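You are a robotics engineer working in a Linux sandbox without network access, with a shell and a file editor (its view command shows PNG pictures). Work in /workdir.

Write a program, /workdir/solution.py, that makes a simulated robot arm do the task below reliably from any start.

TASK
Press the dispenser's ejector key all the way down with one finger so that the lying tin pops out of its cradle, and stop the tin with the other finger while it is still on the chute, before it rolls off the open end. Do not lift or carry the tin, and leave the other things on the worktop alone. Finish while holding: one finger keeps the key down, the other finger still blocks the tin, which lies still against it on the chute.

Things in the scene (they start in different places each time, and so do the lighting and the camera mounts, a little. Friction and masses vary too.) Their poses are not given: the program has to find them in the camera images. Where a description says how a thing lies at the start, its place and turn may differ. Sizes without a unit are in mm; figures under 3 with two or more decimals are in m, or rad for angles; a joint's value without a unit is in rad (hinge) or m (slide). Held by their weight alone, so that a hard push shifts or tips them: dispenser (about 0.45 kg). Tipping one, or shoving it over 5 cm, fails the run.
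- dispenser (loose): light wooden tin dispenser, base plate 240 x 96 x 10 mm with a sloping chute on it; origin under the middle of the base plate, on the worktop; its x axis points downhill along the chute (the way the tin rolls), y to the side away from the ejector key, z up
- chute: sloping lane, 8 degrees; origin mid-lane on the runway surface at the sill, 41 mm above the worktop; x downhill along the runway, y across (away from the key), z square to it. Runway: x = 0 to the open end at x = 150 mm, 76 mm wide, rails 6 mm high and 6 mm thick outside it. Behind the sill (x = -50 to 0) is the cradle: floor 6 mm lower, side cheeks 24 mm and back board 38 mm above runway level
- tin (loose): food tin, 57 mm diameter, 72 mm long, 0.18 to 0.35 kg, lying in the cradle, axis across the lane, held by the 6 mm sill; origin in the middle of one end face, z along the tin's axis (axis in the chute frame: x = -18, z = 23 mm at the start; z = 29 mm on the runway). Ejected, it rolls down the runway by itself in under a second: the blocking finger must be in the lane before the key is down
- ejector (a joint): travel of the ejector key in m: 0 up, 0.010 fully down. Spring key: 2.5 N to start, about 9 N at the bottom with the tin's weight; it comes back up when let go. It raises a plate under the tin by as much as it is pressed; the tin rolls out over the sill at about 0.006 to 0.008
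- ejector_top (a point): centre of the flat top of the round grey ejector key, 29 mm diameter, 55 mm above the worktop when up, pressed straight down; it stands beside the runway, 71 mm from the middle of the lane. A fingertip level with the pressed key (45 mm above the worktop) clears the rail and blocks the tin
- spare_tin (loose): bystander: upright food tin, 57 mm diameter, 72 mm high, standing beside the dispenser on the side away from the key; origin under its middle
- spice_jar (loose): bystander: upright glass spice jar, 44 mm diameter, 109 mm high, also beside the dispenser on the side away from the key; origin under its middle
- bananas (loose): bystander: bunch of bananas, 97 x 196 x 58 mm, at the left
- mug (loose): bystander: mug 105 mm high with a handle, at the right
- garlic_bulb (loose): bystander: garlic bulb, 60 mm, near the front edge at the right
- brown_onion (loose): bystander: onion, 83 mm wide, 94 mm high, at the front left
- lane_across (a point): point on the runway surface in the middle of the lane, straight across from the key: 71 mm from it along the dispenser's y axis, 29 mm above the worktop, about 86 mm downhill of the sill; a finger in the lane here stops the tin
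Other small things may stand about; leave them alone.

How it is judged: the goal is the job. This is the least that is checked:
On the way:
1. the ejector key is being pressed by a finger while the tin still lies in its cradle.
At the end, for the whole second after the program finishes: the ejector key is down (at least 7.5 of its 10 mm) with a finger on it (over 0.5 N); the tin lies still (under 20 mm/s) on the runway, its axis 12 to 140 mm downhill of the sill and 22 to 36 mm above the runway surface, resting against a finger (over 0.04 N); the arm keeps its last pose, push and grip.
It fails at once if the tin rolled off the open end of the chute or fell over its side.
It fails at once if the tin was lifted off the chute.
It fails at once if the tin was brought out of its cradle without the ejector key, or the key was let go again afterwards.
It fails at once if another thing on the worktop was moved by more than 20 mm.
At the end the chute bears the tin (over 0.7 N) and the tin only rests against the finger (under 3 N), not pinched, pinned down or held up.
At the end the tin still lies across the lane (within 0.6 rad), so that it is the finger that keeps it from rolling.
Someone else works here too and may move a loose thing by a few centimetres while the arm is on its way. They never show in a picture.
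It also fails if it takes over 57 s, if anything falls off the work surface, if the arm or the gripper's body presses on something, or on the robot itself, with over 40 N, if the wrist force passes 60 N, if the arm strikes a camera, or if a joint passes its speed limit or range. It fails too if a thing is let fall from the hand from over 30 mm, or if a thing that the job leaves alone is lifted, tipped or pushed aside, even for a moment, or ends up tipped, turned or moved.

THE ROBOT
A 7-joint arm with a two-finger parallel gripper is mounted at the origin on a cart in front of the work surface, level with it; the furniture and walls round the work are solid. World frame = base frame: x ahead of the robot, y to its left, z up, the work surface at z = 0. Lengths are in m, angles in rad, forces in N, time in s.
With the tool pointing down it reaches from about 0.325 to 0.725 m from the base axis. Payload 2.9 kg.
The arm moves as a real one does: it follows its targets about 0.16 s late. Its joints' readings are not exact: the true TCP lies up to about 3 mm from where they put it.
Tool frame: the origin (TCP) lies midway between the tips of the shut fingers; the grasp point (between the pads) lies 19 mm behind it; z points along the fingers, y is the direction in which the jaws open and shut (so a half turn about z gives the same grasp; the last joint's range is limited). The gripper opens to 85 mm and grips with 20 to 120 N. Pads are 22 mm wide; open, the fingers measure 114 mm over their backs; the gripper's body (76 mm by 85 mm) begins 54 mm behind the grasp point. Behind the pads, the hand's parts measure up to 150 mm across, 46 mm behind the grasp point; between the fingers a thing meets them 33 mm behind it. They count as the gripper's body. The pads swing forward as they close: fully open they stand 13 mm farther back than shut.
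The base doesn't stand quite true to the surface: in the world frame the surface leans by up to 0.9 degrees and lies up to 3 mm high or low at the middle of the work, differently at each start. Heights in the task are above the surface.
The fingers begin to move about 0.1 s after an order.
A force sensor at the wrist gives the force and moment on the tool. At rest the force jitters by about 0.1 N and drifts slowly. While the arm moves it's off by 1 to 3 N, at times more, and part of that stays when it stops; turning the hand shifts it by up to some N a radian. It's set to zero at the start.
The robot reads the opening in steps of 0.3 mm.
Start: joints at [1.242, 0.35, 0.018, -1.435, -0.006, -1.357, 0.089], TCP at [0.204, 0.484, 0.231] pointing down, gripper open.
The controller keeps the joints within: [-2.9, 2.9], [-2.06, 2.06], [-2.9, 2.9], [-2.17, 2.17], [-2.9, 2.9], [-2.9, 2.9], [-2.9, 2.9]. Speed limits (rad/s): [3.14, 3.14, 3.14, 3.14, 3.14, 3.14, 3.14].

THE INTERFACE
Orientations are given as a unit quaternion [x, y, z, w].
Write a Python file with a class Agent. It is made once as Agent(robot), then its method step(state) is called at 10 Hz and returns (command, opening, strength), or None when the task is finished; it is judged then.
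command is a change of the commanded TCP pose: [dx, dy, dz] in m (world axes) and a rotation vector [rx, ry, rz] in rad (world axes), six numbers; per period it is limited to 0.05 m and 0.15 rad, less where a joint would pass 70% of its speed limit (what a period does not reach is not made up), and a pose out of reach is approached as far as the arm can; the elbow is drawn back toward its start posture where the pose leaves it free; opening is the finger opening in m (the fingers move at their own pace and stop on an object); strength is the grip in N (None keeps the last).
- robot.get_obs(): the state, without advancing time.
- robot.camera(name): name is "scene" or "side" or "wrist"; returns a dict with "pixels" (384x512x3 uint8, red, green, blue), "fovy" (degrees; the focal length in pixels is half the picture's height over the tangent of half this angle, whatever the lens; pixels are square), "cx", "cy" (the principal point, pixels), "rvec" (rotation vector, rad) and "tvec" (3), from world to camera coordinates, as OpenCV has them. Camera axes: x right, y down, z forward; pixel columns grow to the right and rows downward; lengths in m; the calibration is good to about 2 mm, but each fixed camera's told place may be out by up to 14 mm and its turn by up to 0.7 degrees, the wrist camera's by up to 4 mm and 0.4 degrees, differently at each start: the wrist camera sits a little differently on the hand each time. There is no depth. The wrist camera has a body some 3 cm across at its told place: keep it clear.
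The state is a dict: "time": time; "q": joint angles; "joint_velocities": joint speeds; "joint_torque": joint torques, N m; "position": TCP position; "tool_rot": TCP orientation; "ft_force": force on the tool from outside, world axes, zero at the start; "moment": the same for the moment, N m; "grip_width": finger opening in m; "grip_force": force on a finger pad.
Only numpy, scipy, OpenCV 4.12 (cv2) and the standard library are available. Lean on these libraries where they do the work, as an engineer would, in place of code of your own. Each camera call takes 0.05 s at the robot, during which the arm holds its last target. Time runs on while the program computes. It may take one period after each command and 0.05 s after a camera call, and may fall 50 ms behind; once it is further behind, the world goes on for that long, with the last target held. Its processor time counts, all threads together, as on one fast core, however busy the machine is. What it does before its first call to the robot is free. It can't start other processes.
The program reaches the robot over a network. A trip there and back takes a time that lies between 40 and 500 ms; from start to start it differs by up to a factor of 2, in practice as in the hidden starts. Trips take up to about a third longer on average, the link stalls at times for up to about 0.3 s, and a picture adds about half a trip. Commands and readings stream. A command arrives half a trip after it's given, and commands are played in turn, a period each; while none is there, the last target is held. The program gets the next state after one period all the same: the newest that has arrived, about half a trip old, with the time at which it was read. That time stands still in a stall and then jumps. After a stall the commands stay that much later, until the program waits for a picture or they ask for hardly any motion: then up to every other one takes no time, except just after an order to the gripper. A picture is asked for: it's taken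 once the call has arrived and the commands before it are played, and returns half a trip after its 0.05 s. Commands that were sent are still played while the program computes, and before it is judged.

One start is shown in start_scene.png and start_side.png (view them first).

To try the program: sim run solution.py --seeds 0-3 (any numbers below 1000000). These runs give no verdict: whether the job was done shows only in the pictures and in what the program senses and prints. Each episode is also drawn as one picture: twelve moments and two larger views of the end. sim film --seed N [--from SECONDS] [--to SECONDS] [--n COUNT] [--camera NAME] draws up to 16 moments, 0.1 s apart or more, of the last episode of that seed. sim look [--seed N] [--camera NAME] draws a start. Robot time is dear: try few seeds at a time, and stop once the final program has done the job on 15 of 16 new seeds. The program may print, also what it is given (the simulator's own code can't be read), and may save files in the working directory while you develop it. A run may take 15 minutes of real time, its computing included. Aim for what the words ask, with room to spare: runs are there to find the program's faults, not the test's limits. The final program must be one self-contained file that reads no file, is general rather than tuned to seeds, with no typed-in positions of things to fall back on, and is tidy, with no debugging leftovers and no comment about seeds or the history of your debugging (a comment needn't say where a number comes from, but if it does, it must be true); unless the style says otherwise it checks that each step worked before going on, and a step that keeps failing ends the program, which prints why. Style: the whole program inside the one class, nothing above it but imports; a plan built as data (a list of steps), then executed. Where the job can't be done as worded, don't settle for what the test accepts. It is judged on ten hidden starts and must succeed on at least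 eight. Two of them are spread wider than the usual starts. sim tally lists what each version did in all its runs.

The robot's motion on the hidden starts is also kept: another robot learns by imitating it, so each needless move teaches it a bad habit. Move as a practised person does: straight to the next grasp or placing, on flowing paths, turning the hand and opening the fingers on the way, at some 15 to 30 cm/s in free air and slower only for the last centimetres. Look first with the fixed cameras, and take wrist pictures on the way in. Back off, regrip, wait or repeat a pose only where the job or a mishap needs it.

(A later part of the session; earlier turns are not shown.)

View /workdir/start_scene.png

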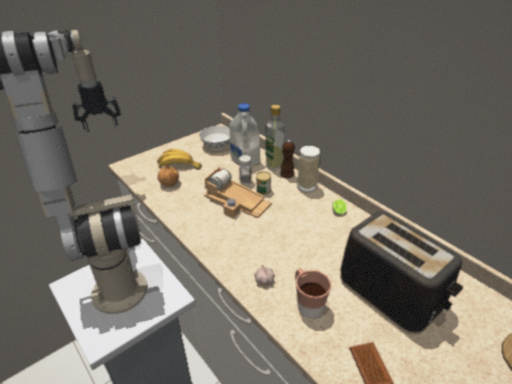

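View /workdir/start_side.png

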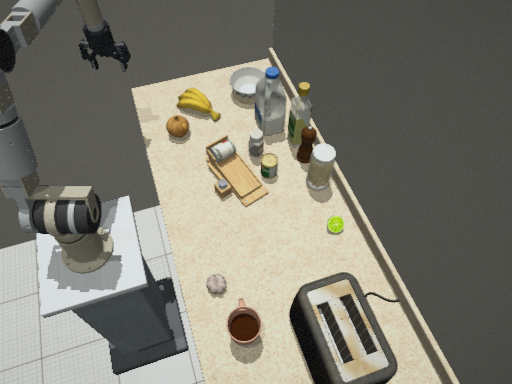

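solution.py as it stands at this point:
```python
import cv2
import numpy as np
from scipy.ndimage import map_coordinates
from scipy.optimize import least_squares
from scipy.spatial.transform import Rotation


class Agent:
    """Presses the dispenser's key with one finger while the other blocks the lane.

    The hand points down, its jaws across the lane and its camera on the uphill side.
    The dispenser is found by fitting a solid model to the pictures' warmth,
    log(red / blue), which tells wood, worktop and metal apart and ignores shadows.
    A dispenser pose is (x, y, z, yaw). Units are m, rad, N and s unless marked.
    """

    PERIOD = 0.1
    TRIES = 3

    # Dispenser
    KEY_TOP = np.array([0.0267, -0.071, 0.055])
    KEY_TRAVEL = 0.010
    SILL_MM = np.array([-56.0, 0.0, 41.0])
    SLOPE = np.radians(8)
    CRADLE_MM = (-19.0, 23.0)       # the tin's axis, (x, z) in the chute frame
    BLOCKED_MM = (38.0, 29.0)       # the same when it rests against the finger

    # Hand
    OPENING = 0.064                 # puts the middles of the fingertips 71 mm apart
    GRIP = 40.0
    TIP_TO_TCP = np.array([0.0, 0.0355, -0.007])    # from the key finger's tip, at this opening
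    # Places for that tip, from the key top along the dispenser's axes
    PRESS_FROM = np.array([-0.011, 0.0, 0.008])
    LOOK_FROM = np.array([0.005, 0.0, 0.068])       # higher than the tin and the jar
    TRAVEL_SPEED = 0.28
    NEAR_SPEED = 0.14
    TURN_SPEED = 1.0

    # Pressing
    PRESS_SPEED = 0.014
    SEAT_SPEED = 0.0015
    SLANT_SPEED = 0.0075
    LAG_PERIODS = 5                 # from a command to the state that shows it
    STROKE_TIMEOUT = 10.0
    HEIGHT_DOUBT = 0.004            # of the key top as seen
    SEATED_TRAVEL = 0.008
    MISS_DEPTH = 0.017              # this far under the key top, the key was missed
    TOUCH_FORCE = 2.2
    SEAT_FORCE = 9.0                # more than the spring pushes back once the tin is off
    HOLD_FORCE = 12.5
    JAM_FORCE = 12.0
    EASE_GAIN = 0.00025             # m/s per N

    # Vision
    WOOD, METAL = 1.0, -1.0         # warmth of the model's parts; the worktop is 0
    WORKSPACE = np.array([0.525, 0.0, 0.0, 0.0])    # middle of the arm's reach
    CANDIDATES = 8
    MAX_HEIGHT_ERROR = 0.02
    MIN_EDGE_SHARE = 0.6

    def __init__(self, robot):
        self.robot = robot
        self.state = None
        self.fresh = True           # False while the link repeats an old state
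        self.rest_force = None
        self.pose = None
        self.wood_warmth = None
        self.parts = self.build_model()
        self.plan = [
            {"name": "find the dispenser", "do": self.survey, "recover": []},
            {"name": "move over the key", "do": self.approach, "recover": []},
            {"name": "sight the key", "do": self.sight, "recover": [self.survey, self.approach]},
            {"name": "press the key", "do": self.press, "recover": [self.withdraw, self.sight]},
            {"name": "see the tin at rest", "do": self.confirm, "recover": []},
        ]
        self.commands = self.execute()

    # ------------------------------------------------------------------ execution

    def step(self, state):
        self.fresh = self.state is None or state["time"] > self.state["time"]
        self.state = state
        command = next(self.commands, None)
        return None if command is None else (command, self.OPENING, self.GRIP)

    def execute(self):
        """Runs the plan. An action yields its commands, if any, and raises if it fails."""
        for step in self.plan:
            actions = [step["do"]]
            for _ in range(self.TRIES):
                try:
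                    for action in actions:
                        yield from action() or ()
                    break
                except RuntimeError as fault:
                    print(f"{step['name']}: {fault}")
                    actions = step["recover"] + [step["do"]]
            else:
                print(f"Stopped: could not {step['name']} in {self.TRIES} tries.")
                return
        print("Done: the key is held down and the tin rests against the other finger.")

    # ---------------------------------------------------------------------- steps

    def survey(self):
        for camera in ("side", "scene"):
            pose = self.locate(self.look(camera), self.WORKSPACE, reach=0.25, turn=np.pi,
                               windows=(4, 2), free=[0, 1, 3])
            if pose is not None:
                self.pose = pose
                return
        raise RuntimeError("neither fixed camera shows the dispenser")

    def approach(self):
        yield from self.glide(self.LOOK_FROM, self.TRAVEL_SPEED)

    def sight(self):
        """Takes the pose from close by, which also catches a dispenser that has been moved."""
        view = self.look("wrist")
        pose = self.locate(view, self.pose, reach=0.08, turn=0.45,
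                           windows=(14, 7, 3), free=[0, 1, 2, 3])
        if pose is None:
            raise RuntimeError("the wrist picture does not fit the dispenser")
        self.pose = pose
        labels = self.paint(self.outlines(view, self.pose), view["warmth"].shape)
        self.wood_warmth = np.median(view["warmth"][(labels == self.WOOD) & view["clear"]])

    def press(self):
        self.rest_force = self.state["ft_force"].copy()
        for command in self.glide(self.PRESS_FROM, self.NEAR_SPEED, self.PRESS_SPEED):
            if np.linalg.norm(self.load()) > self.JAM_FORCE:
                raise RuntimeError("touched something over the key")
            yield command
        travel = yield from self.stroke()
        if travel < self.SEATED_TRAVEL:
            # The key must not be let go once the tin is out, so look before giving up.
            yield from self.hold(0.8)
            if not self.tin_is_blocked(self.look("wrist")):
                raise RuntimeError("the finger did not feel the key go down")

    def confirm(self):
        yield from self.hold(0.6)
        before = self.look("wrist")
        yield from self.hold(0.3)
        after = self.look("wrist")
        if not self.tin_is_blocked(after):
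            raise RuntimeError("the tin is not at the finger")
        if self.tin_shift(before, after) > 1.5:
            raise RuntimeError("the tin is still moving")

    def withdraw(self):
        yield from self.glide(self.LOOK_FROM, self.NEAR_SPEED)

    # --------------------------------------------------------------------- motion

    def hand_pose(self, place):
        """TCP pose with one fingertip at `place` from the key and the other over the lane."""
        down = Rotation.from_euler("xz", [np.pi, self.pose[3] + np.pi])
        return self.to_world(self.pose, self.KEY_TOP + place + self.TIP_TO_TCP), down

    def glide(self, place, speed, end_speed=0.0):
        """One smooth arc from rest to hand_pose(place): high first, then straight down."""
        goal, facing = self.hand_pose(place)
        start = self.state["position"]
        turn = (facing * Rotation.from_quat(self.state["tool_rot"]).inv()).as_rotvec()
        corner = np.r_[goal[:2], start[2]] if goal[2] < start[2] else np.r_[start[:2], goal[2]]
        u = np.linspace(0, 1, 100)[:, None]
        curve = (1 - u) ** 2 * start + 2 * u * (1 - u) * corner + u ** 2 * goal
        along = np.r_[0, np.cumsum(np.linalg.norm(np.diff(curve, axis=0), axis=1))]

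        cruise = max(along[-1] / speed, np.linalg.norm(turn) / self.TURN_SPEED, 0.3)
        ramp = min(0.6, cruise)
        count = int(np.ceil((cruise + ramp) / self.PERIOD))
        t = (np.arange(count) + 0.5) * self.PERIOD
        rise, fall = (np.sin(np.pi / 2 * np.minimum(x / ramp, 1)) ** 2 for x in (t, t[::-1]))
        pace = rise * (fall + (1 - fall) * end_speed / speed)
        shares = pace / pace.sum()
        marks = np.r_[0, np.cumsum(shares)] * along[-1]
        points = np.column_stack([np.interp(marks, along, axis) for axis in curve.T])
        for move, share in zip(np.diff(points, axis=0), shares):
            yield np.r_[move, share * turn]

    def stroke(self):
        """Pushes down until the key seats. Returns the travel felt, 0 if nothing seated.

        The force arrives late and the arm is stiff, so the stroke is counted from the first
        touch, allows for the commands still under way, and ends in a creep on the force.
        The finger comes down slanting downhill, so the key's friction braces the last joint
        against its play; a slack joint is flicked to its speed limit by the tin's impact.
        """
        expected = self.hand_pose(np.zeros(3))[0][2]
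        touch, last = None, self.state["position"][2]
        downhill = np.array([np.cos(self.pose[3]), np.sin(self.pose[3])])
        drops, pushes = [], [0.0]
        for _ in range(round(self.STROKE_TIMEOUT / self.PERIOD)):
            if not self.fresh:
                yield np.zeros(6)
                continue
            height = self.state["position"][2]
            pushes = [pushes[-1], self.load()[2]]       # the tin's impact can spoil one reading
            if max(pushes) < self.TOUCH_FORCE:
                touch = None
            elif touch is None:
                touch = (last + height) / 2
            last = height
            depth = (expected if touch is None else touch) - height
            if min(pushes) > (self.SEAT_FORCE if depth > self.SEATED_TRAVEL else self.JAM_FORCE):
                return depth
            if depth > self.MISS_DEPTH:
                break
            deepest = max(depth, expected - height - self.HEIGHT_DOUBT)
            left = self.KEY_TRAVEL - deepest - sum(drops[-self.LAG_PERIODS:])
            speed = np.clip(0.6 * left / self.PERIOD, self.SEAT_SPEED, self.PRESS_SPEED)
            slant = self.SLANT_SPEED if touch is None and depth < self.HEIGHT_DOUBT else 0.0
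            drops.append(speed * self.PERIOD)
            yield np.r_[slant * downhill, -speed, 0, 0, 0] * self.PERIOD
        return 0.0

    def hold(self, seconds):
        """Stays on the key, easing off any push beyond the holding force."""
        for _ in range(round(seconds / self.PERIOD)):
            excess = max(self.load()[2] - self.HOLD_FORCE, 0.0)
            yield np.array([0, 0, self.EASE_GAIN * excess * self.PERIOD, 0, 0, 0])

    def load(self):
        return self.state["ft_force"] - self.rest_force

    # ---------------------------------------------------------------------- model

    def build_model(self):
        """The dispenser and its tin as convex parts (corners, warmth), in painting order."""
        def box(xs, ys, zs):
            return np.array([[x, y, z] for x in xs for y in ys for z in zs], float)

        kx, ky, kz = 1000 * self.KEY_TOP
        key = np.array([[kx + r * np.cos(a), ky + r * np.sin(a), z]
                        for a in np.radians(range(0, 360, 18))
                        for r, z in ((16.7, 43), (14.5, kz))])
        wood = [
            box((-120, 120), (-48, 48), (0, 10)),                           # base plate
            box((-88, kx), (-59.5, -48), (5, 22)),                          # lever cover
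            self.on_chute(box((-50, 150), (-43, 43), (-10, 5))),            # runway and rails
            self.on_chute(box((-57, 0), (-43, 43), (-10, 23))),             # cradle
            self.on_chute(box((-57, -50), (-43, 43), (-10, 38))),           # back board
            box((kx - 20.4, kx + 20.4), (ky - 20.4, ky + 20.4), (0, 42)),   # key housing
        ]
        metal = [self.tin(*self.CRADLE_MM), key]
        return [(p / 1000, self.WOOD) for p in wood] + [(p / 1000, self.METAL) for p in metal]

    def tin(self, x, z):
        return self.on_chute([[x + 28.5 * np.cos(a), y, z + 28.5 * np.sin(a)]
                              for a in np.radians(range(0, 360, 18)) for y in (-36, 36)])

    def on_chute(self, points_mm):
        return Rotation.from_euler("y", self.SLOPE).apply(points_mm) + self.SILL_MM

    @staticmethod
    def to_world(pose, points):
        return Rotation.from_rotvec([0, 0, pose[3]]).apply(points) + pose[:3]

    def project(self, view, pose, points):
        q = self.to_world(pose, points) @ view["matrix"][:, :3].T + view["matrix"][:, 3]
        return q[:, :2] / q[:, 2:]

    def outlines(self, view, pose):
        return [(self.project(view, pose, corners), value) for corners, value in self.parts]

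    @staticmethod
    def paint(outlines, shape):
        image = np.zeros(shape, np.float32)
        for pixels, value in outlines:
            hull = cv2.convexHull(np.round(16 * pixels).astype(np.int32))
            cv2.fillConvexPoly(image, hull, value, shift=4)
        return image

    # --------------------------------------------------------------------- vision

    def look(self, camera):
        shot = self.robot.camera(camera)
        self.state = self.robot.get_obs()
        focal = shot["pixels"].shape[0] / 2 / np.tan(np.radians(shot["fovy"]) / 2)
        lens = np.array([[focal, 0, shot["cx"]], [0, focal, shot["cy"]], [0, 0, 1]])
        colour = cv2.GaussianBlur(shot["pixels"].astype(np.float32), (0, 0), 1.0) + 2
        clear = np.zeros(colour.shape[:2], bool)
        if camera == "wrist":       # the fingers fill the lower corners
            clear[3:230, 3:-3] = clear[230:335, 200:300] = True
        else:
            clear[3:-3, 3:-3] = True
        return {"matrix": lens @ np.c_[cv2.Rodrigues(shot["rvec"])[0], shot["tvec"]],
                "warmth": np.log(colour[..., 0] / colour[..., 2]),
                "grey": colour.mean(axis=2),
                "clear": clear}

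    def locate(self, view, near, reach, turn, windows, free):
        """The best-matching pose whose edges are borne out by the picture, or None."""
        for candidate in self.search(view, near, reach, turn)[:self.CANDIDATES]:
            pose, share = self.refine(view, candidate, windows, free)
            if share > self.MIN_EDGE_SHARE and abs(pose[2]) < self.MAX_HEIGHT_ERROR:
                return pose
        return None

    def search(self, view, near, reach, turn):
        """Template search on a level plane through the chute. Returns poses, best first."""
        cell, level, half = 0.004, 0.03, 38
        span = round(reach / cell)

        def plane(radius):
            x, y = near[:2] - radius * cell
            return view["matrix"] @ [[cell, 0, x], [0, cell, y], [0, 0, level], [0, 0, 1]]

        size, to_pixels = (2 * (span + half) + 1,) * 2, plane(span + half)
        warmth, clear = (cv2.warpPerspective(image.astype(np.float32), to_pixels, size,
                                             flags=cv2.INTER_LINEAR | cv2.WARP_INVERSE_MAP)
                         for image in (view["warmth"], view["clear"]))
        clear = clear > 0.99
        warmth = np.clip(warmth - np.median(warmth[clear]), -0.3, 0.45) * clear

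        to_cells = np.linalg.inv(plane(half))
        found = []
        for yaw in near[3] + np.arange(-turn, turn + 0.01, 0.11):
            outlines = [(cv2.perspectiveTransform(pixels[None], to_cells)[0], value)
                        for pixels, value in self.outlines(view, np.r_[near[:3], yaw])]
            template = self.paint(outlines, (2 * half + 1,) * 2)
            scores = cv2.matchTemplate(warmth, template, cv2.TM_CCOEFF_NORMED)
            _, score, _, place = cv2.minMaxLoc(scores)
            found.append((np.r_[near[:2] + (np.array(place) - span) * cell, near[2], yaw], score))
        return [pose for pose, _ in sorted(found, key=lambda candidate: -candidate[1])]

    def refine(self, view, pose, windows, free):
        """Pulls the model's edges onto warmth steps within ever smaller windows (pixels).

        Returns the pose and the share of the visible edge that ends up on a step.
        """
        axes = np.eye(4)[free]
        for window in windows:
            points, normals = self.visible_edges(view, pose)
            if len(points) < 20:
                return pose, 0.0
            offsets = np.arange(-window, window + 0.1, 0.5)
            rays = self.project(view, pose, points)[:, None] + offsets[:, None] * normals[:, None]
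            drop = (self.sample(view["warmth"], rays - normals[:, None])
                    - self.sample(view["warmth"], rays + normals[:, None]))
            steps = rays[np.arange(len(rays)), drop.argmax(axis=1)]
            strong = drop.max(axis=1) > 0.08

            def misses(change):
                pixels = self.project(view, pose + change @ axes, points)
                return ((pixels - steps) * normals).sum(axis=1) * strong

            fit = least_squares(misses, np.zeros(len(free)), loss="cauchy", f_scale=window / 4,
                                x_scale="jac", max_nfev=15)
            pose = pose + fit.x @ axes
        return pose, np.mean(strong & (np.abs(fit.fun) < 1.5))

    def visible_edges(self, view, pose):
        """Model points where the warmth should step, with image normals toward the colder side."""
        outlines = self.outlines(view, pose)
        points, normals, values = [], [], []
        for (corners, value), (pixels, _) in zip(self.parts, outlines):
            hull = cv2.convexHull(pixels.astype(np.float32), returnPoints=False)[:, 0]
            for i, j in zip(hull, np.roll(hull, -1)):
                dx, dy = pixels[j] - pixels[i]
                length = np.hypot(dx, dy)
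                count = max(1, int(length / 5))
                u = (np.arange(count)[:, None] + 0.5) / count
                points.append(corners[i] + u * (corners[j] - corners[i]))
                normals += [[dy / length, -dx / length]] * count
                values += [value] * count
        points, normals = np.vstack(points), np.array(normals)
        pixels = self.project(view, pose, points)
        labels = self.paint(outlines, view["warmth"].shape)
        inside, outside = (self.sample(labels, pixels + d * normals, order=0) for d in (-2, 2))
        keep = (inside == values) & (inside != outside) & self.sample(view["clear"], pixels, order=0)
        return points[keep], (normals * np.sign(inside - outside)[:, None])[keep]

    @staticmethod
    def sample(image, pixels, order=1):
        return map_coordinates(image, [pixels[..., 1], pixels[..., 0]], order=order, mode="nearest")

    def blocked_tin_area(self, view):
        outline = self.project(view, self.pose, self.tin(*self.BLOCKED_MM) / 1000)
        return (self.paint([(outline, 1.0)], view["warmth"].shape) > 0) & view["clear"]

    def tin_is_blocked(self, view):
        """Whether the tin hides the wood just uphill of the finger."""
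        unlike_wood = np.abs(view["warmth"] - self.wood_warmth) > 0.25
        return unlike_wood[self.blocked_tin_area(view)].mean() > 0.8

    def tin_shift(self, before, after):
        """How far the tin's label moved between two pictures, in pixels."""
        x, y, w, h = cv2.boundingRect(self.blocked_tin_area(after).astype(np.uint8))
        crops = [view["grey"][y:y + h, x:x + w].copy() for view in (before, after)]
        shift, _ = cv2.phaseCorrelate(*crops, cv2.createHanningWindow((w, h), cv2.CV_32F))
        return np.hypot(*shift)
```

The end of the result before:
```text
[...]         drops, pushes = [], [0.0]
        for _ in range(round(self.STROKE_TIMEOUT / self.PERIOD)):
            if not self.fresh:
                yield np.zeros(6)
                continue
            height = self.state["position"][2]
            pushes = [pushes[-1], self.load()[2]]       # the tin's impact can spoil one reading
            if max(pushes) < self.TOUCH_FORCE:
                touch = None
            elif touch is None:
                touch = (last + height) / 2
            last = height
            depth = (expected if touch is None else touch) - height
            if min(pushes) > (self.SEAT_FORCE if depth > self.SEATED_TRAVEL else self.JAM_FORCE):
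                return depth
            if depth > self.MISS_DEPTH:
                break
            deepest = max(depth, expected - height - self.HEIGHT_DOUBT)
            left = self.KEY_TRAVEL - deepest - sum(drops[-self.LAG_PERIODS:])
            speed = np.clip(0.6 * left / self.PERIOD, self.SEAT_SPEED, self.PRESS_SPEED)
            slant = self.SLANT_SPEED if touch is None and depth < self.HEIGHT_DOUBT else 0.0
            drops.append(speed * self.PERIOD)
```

```bash
cd /workdir; python3 - <<'E'
s=open('solution.py').read()
def rep(a,b):
    global s
    assert a in s,a
    s=s.replace(a,b)
rep("""        view = self.look("wrist")
        pose = self.locate""","""        view = self.look("wrist")
        if not self.has_reached(self.LOOK_FROM):
            raise RuntimeError("the hand did not get over the key")
        pose = self.locate""")
rep("    def glide(",'''    def has_reached(self, place):
        goal, facing = self.hand_pose(place)
        turn = facing * Rotation.from_quat(self.state["tool_rot"]).inv()
        return np.linalg.norm(goal - self.state["position"]) < 0.03 and turn.magnitude() < 0.25

    def glide(''')
open('solution.py','w').write(s)
E
sim run solution.py --seeds 100-107
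```

```text
seed 100: ran (9.54 s, 0.05 s of it while the program computed)
  peaks (forces smoothed over 0.04 s; joint_speed as a share of its limit): {'wrist_N': 27.7, 'joint_speed': 0.18}
  printed:
    Done: the key is held down and the tin rests against the other finger.
seed 101: ran (10.22 s, 0.05 s of it while the program computed)
  peaks (forces smoothed over 0.04 s; joint_speed as a share of its limit): {'wrist_N': 27.95, 'joint_speed': 0.3}
  printed:
    Done: the key is held down and the tin rests against the other finger.
seed 102: ran (9.87 s, 0.05 s of it while the program computed)
  peaks (forces smoothed over 0.04 s; joint_speed as a share of its limit): {'wrist_N': 26.47, 'joint_speed': 0.25}
  printed:
    Done: the key is held down and the tin rests against the other finger.
seed 103: ran (10.01 s)
  peaks (forces smoothed over 0.04 s; joint_speed as a share of its limit): {'wrist_N': 23.27, 'joint_speed': 0.37}
  printed:
    Done: the key is held down and the tin rests against the other finger.
seed 104: ran (9.92 s, 0.05 s of it while the program computed)
  peaks (forces smoothed over 0.04 s; joint_speed as a share of its limit): {'wrist_N': 26.71, 'joint_speed': 0.28}
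  printed:
    Done: the key is held down and the tin rests against the other finger.
seed 105: ran (10.51 s, 0.05 s of it while the program computed)
  peaks (forces smoothed over 0.04 s; joint_speed as a share of its limit): {'wrist_N': 20.24, 'joint_speed': 0.27}
  printed:
    Done: the key is held down and the tin rests against the other finger.
seed 106: ran (10.26 s, 0.05 s of it while the program computed)
  peaks (forces smoothed over 0.04 s; joint_speed as a share of its limit): {'wrist_N': 22.96, 'joint_speed': 0.3}
  printed:
    Done: the key is held down and the tin rests against the other finger.
seed 107: ran (9.84 s, 0.05 s of it while the program computed)
  peaks (forces smoothed over 0.04 s; joint_speed as a share of its limit): {'wrist_N': 26.02, 'joint_speed': 0.33}
  printed:
    Done: the key is held down and the tin rests against the other finger.
seed 100 drawn, picture: /workdir/pics/film_50_100.png
seed 101 drawn, picture: /workdir/pics/film_50_101.png
seed 102 drawn, picture: /workdir/pics/film_50_102.png
seed 103 drawn, picture: /workdir/pics/film_50_103.png
seed 104 drawn, picture: /workdir/pics/film_50_104.png
seed 105 drawn, picture: /workdir/pics/film_50_105.png
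seed 106 drawn, picture: /workdir/pics/film_50_106.png
seed 107 drawn, picture: /workdir/pics/film_50_107.png
8 run
```

```bash
cd /workdir; cat > ends.py <<'E'
import cv2,glob,sys,numpy as np
ims=[cv2.resize(cv2.imread(f)[675:],(1000,375)) for f in sorted(glob.glob(sys.argv[1]))]
cv2.imwrite('m.png',np.vstack([np.hstack(ims[i:i+2]) for i in range(0,len(ims),2)]))
E
python3 ends.py 'pics/film_50_1*'
```

View /workdir/m.png

View /workdir/pics/film_50_103.png

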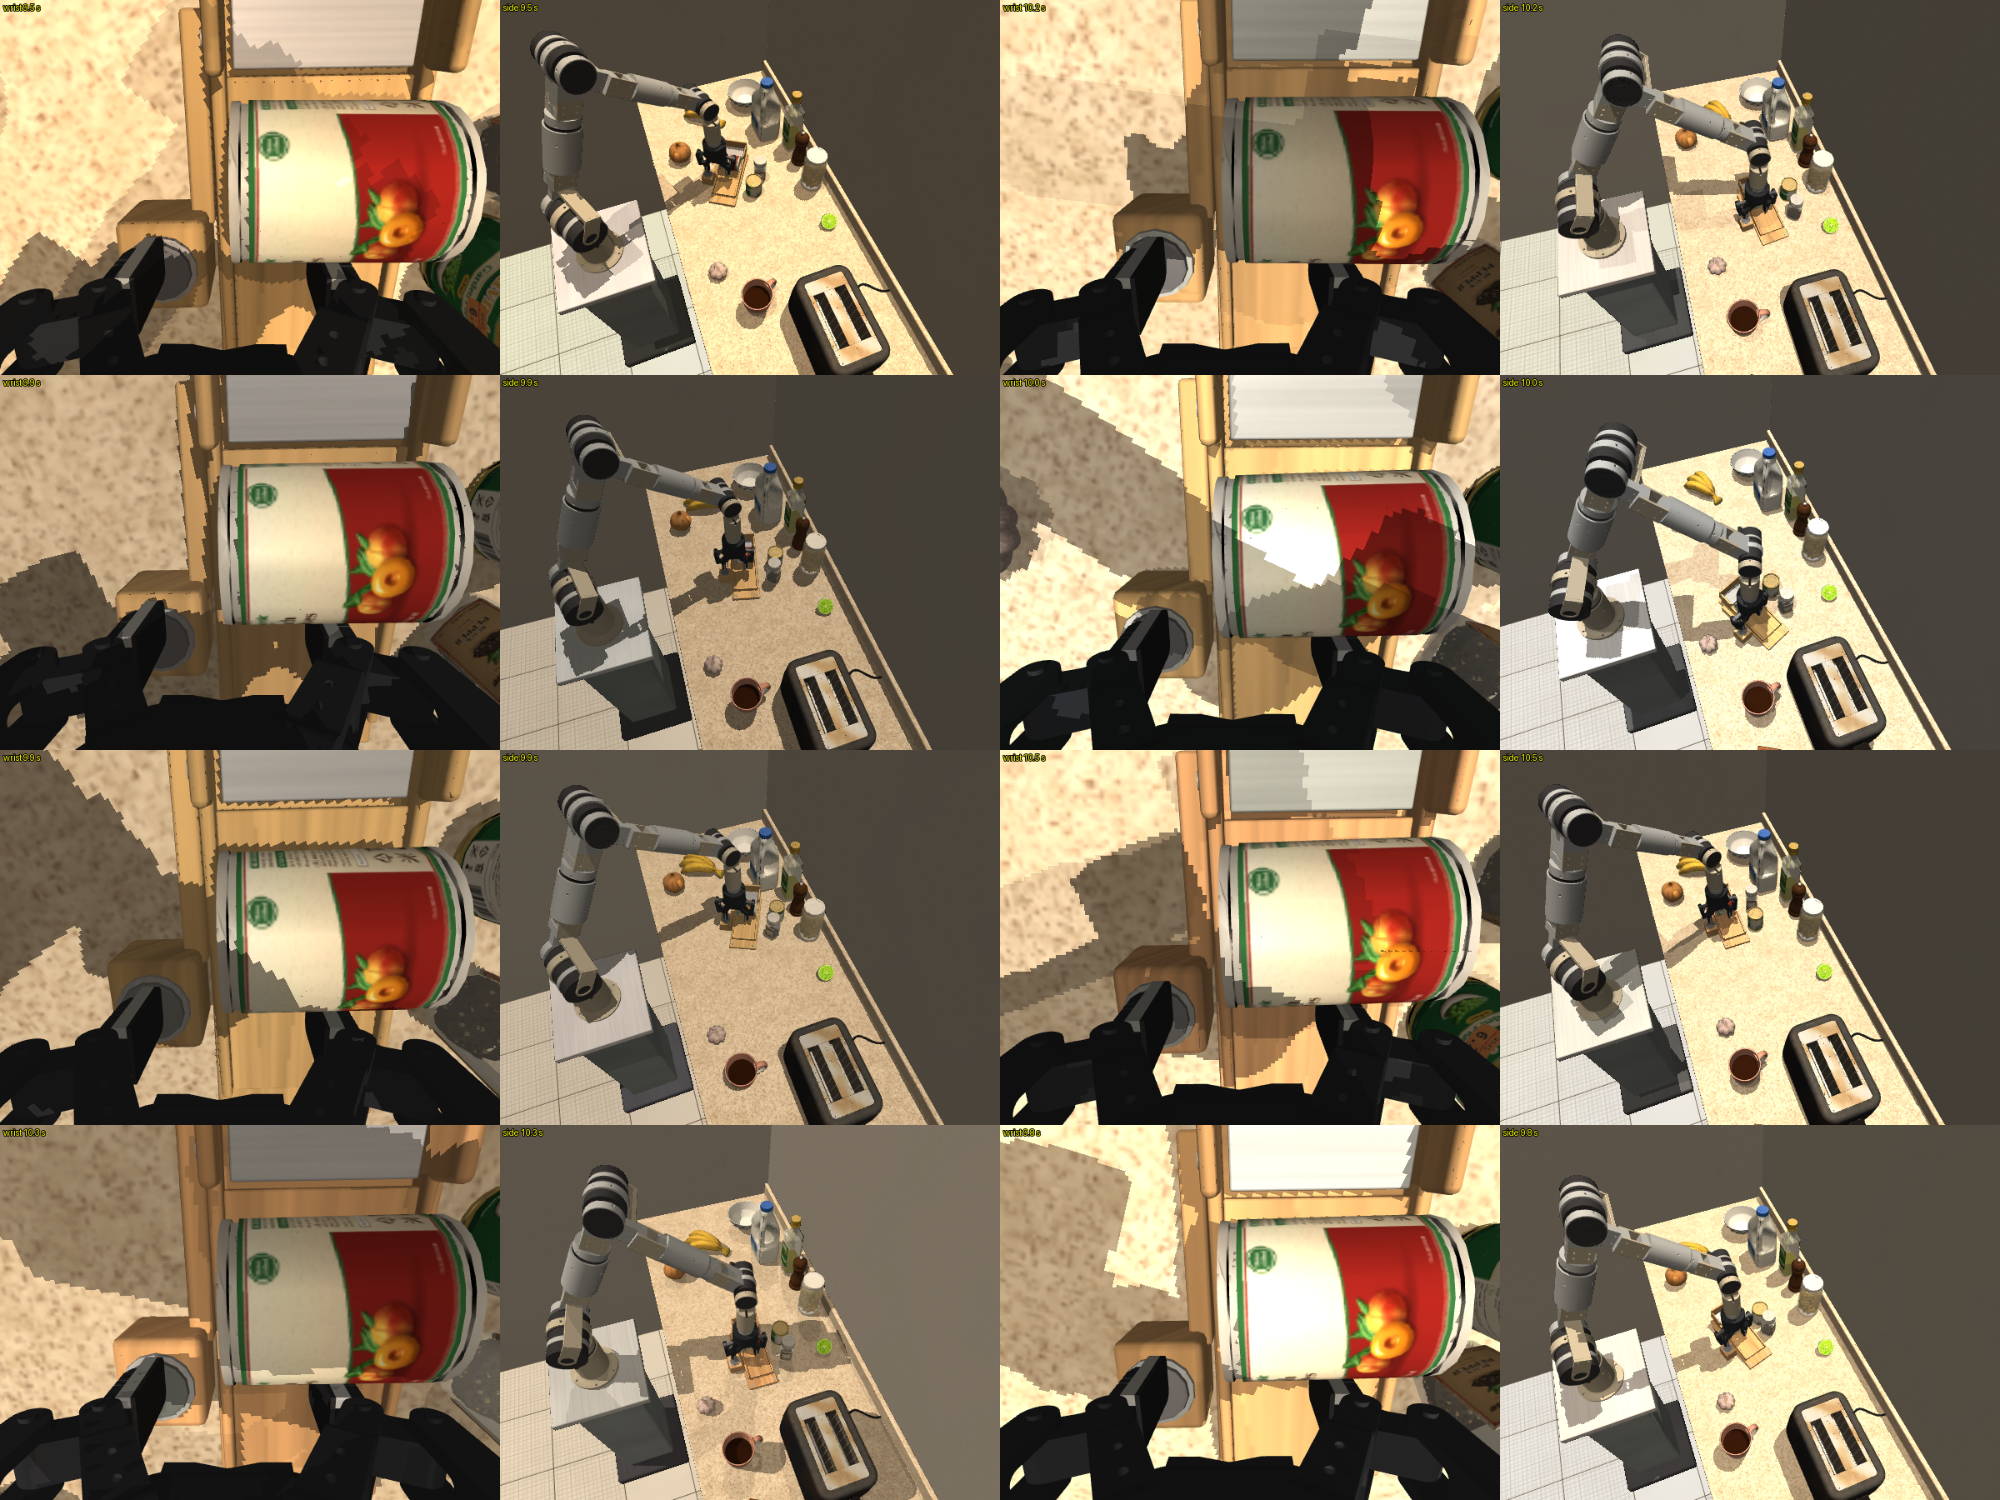

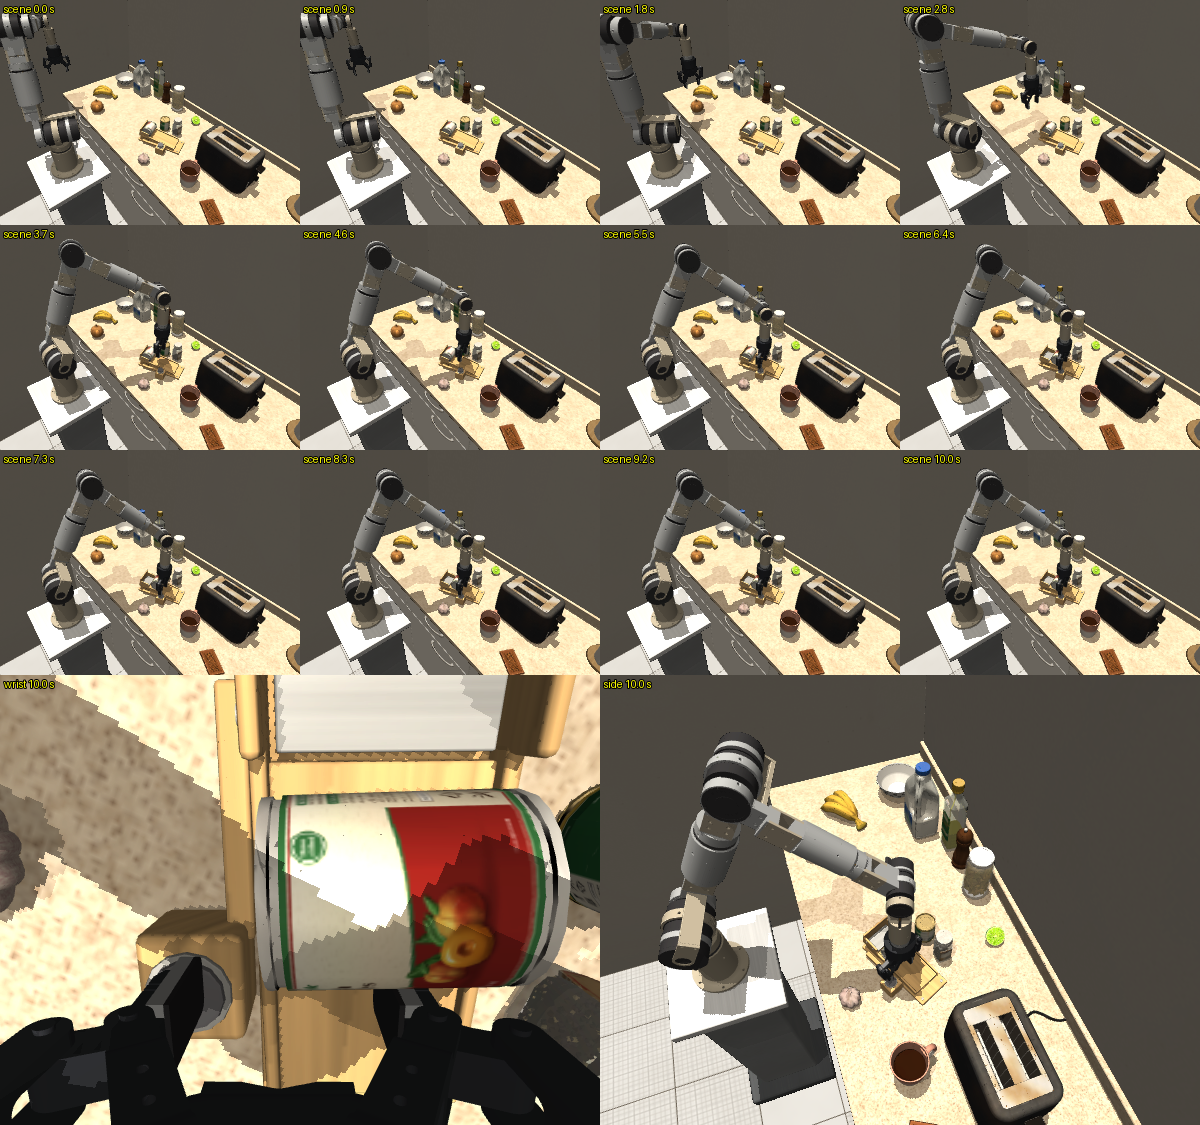

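```bash
cd /workdir; sim run solution.py --seeds 108-115 | grep -v "drawn\|printed"; python3 ends.py "$(ls -t pics/film_*_115.png | head -1 | sed 's/_115.png/_1*/')"; sim tally | tail -8
```

View /workdir/m.png

```text
seed 108: ran (9.72 s, 0.05 s of it while the program computed)
  peaks (forces smoothed over 0.04 s; joint_speed as a share of its limit): {'wrist_N': 27.65, 'joint_speed': 0.58}
    Done: the key is held down and the tin rests against the other finger.
seed 109: ran (9.66 s, 0.05 s of it while the program computed)
  peaks (forces smoothed over 0.04 s; joint_speed as a share of its limit): {'wrist_N': 24.62, 'joint_speed': 0.58}
    Done: the key is held down and the tin rests against the other finger.
seed 110: ran (10.62 s, 0.05 s of it while the program computed)
  peaks (forces smoothed over 0.04 s; joint_speed as a share of its limit): {'wrist_N': 18.85, 'joint_speed': 0.54}
    Done: the key is held down and the tin rests against the other finger.
seed 111: ran (10.19 s, 0.05 s of it while the program computed)
  peaks (forces smoothed over 0.04 s; joint_speed as a share of its limit): {'wrist_N': 26.59, 'joint_speed': 0.34}
    Done: the key is held down and the tin rests against the other finger.
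seed 112: ran (9.72 s)
  peaks (forces smoothed over 0.04 s; joint_speed as a share of its limit): {'wrist_N': 24.59, 'joint_speed': 0.19}
    Done: the key is held down and the tin rests against the other finger.
seed 113: ran (10.2 s, 0.05 s of it while the program computed)
  peaks (forces smoothed over 0.04 s; joint_speed as a share of its limit): {'wrist_N': 21.53, 'joint_speed': 0.54}
    Done: the key is held down and the tin rests against the other finger.
seed 114: ran (9.79 s, 0.16 s of it while the program computed)
  peaks (forces smoothed over 0.04 s; joint_speed as a share of its limit): {'wrist_N': 12.76, 'joint_speed': 0.38}
    Done: the key is held down and the tin rests against the other finger.
seed 115: ran (9.87 s, 0.05 s of it while the program computed)
  peaks (forces smoothed over 0.04 s; joint_speed as a share of its limit): {'wrist_N': 27.56, 'joint_speed': 0.33}
    Done: the key is held down and the tin rests against the other finger.
8 run
version 11, dev.py: 4 runs, on seeds 4-6,8; peak wrist force 28 N, highest fall 0 mm, largest shift of a thing to be left alone 0 mm
version 12, dev.py: 4 runs, on seeds 4-6,8; peak wrist force 25 N, highest fall 0 mm, largest shift of a thing to be left alone 0 mm
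version 13, dev.py: 6 runs, on seeds 4-6,12-14; peak wrist force 34 N, highest fall 0 mm, largest shift of a thing to be left alone 0 mm
version 14, t.py: 1 runs, on seeds 15; peak wrist force 24 N, highest fall 0 mm, largest shift of a thing to be left alone 0 mm
version 15, t.py: 1 runs, on seeds 16; peak wrist force 1 N, highest fall 0 mm, largest shift of a thing to be left alone 0 mm
version 16, t.py: 1 runs, on seeds 17; peak wrist force 14 N, highest fall 0 mm, largest shift of a thing to be left alone 0 mm
version 17, t.py: 1 runs, on seeds 18; peak wrist force 14 N, highest fall 0 mm, largest shift of a thing to be left alone 0 mm
version 18, solution.py as it stands: 16 runs, on seeds 100-115; peak wrist force 28 N, highest fall 0 mm, largest shift of a thing to be left alone 0 mm
```

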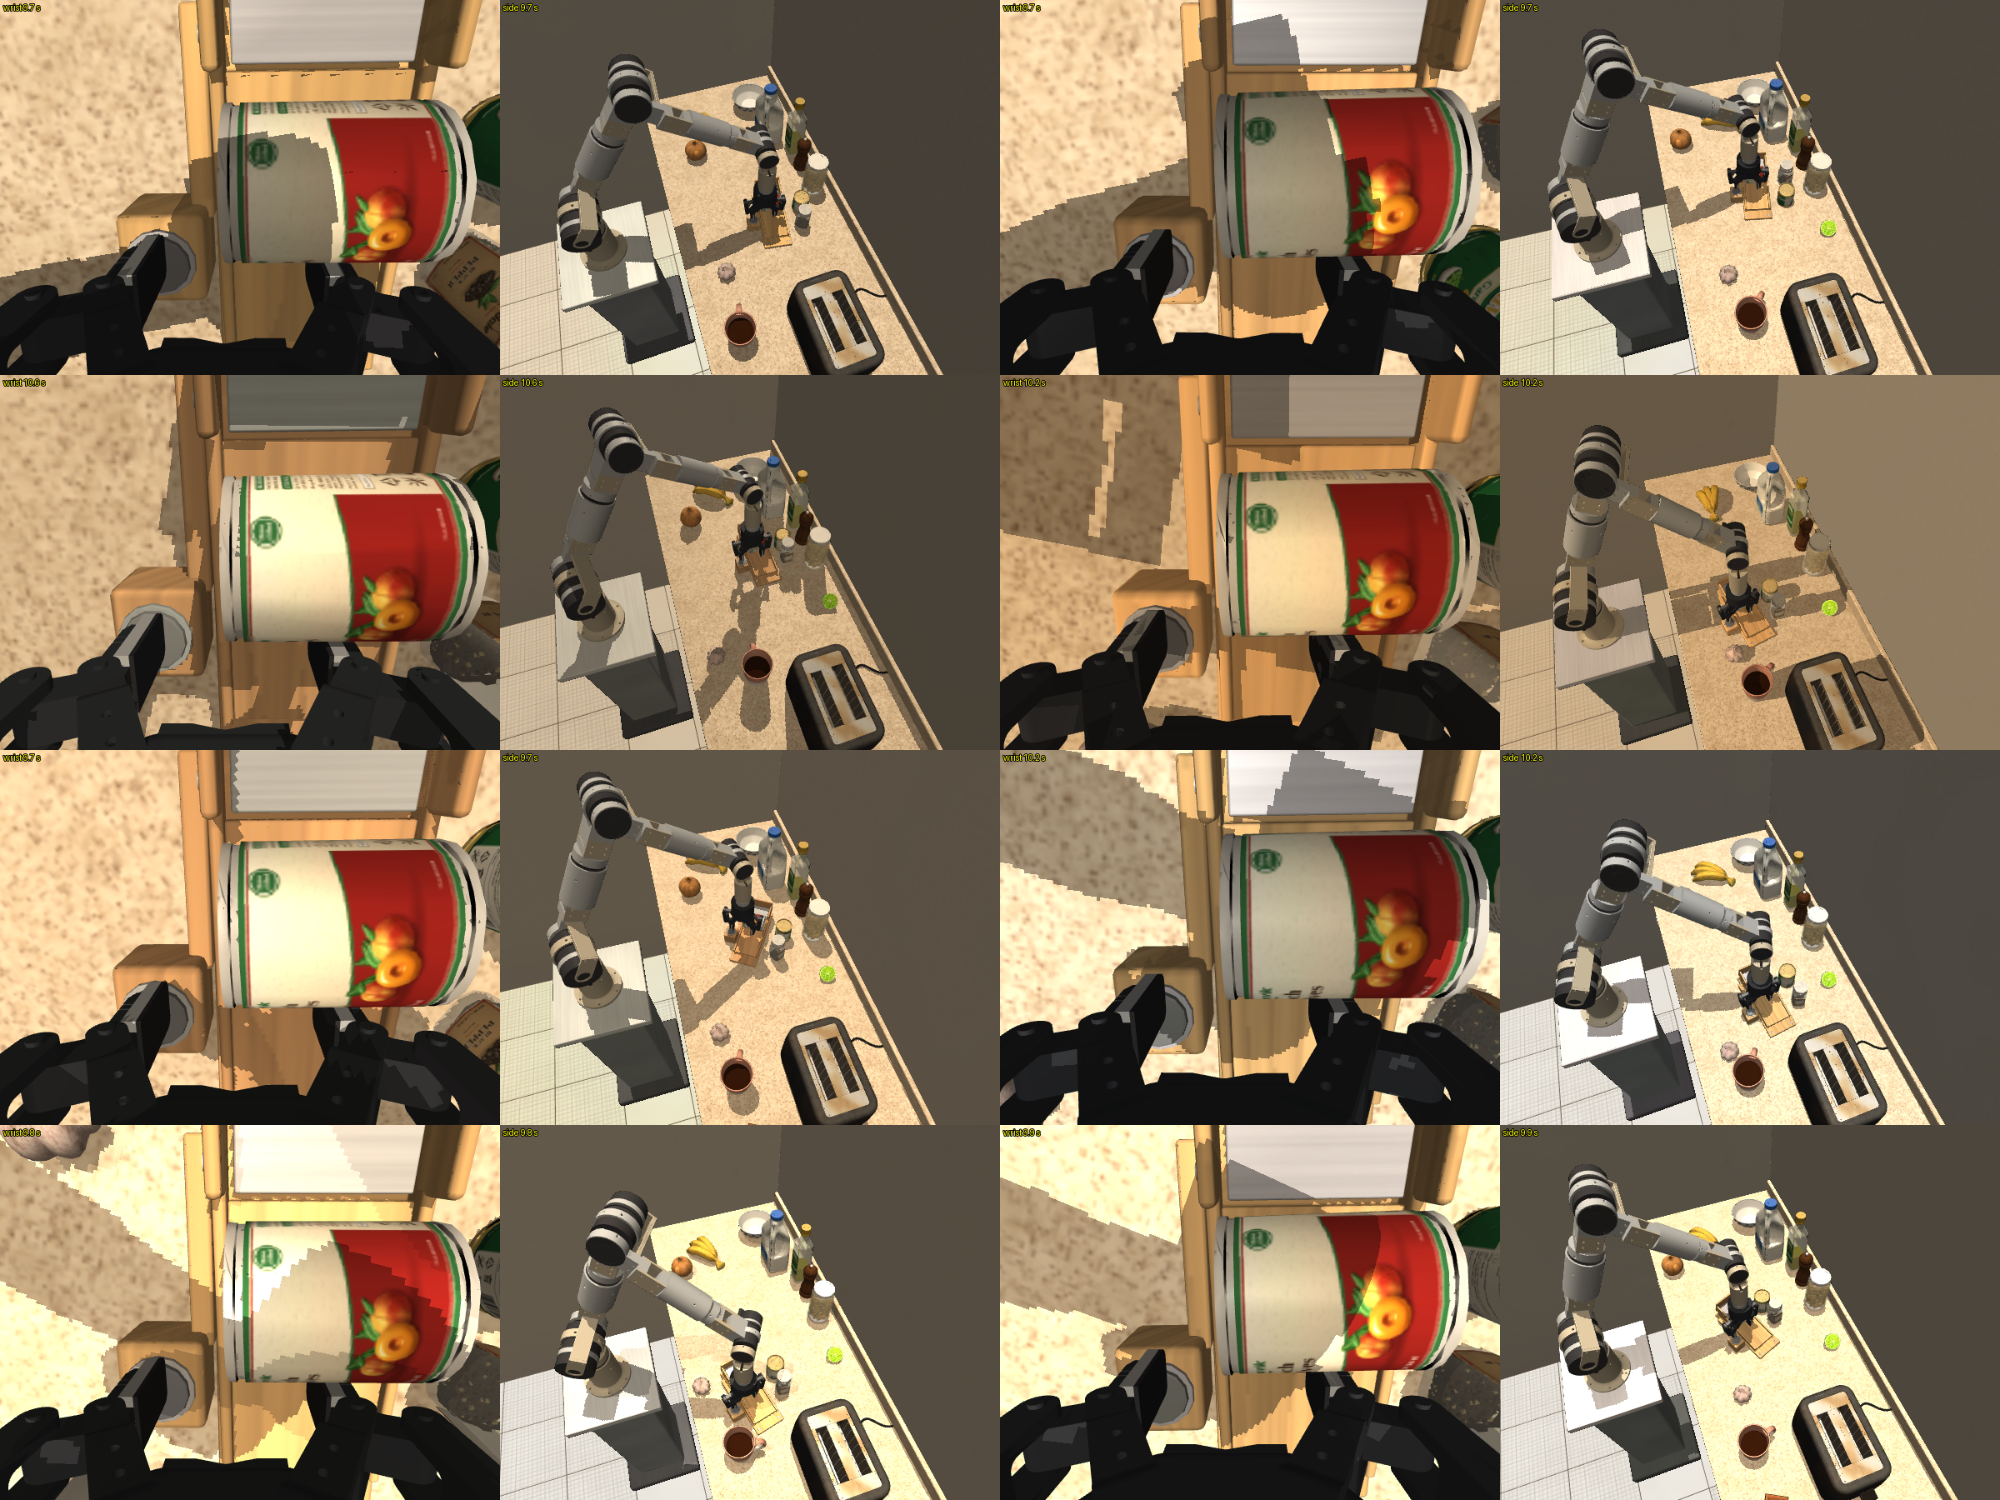

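```bash
cd /workdir; sim tally | head -12; sed -n '222,250p' solution.py; grep -nE "open\(|pickle|seed|^[a-zA-Z]" solution.py; mkdir -p dev; mv a.py geo.py probe*.py off.py o2.py o3.py lg.py jq.py sheet.py ends.py t.py dev.py v_*.py wrap.txt m.png m2.png data dev/; rm -rf __pycache__; ls
```

```text
versions 1-6: 13 runs
version 7, t.py: 1 runs, on seeds 5; peak wrist force 8 N, highest fall 0 mm, largest shift of a thing to be left alone 0 mm
version 8, t.py: 2 runs, on seeds 5-6; peak wrist force 29 N, highest fall 0 mm, largest shift of a thing to be left alone 0 mm
version 9, t.py: 2 runs, on seeds 4,7; peak wrist force 32 N, highest fall 0 mm, largest shift of a thing to be left alone 0 mm
version 10, dev.py: 6 runs, on seeds 4-5,8-11; peak wrist force 28 N, highest fall 0 mm, largest shift of a thing to be left alone 0 mm
version 11, dev.py: 4 runs, on seeds 4-6,8; peak wrist force 28 N, highest fall 0 mm, largest shift of a thing to be left alone 0 mm
version 12, dev.py: 4 runs, on seeds 4-6,8; peak wrist force 25 N, highest fall 0 mm, largest shift of a thing to be left alone 0 mm
version 13, dev.py: 6 runs, on seeds 4-6,12-14; peak wrist force 34 N, highest fall 0 mm, largest shift of a thing to be left alone 0 mm
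version 14, t.py: 1 runs, on seeds 15; peak wrist force 24 N, highest fall 0 mm, largest shift of a thing to be left alone 0 mm
version 15, t.py: 1 runs, on seeds 16; peak wrist force 1 N, highest fall 0 mm, largest shift of a thing to be left alone 0 mm
version 16, t.py: 1 runs, on seeds 17; peak wrist force 14 N, highest fall 0 mm, largest shift of a thing to be left alone 0 mm
version 17, t.py: 1 runs, on seeds 18; peak wrist force 14 N, highest fall 0 mm, largest shift of a thing to be left alone 0 mm
            drops.append(speed * self.PERIOD)
            yield np.r_[slant * downhill, -speed, 0, 0, 0] * self.PERIOD
        return 0.0

    def hold(self, seconds):
        """Stays on the key, easing off any push beyond the holding force."""
        for _ in range(round(seconds / self.PERIOD)):
            excess = max(self.load()[2] - self.HOLD_FORCE, 0.0)
            yield np.array([0, 0, self.EASE_GAIN * excess * self.PERIOD, 0, 0, 0])

    def load(self):
        return self.state["ft_force"] - self.rest_force

    # ---------------------------------------------------------------------- model

    def build_model(self):
        """The dispenser and its tin as convex parts (corners, warmth), in painting order."""
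        def box(xs, ys, zs):
            return np.array([[x, y, z] for x in xs for y in ys for z in zs], float)

        kx, ky, kz = 1000 * self.KEY_TOP
        key = np.array([[kx + r * np.cos(a), ky + r * np.sin(a), z]
                        for a in np.radians(range(0, 360, 18))
                        for r, z in ((16.7, 43), (14.5, kz))])
        wood = [
            box((-120, 120), (-48, 48), (0, 10)),                           # base plate
            box((-88, kx), (-59.5, -48), (5, 22)),                          # lever cover
            self.on_chute(box((-50, 150), (-43, 43), (-10, 5))),            # runway and rails
            self.on_chute(box((-57, 0), (-43, 43), (-10, 23))),             # cradle
1:import cv2
2:import numpy as np
3:from scipy.ndimage import map_coordinates
4:from scipy.optimize import least_squares
5:from scipy.spatial.transform import Rotation
8:class Agent:
dev
pics
solution.py
start_scene.png
start_side.png
```

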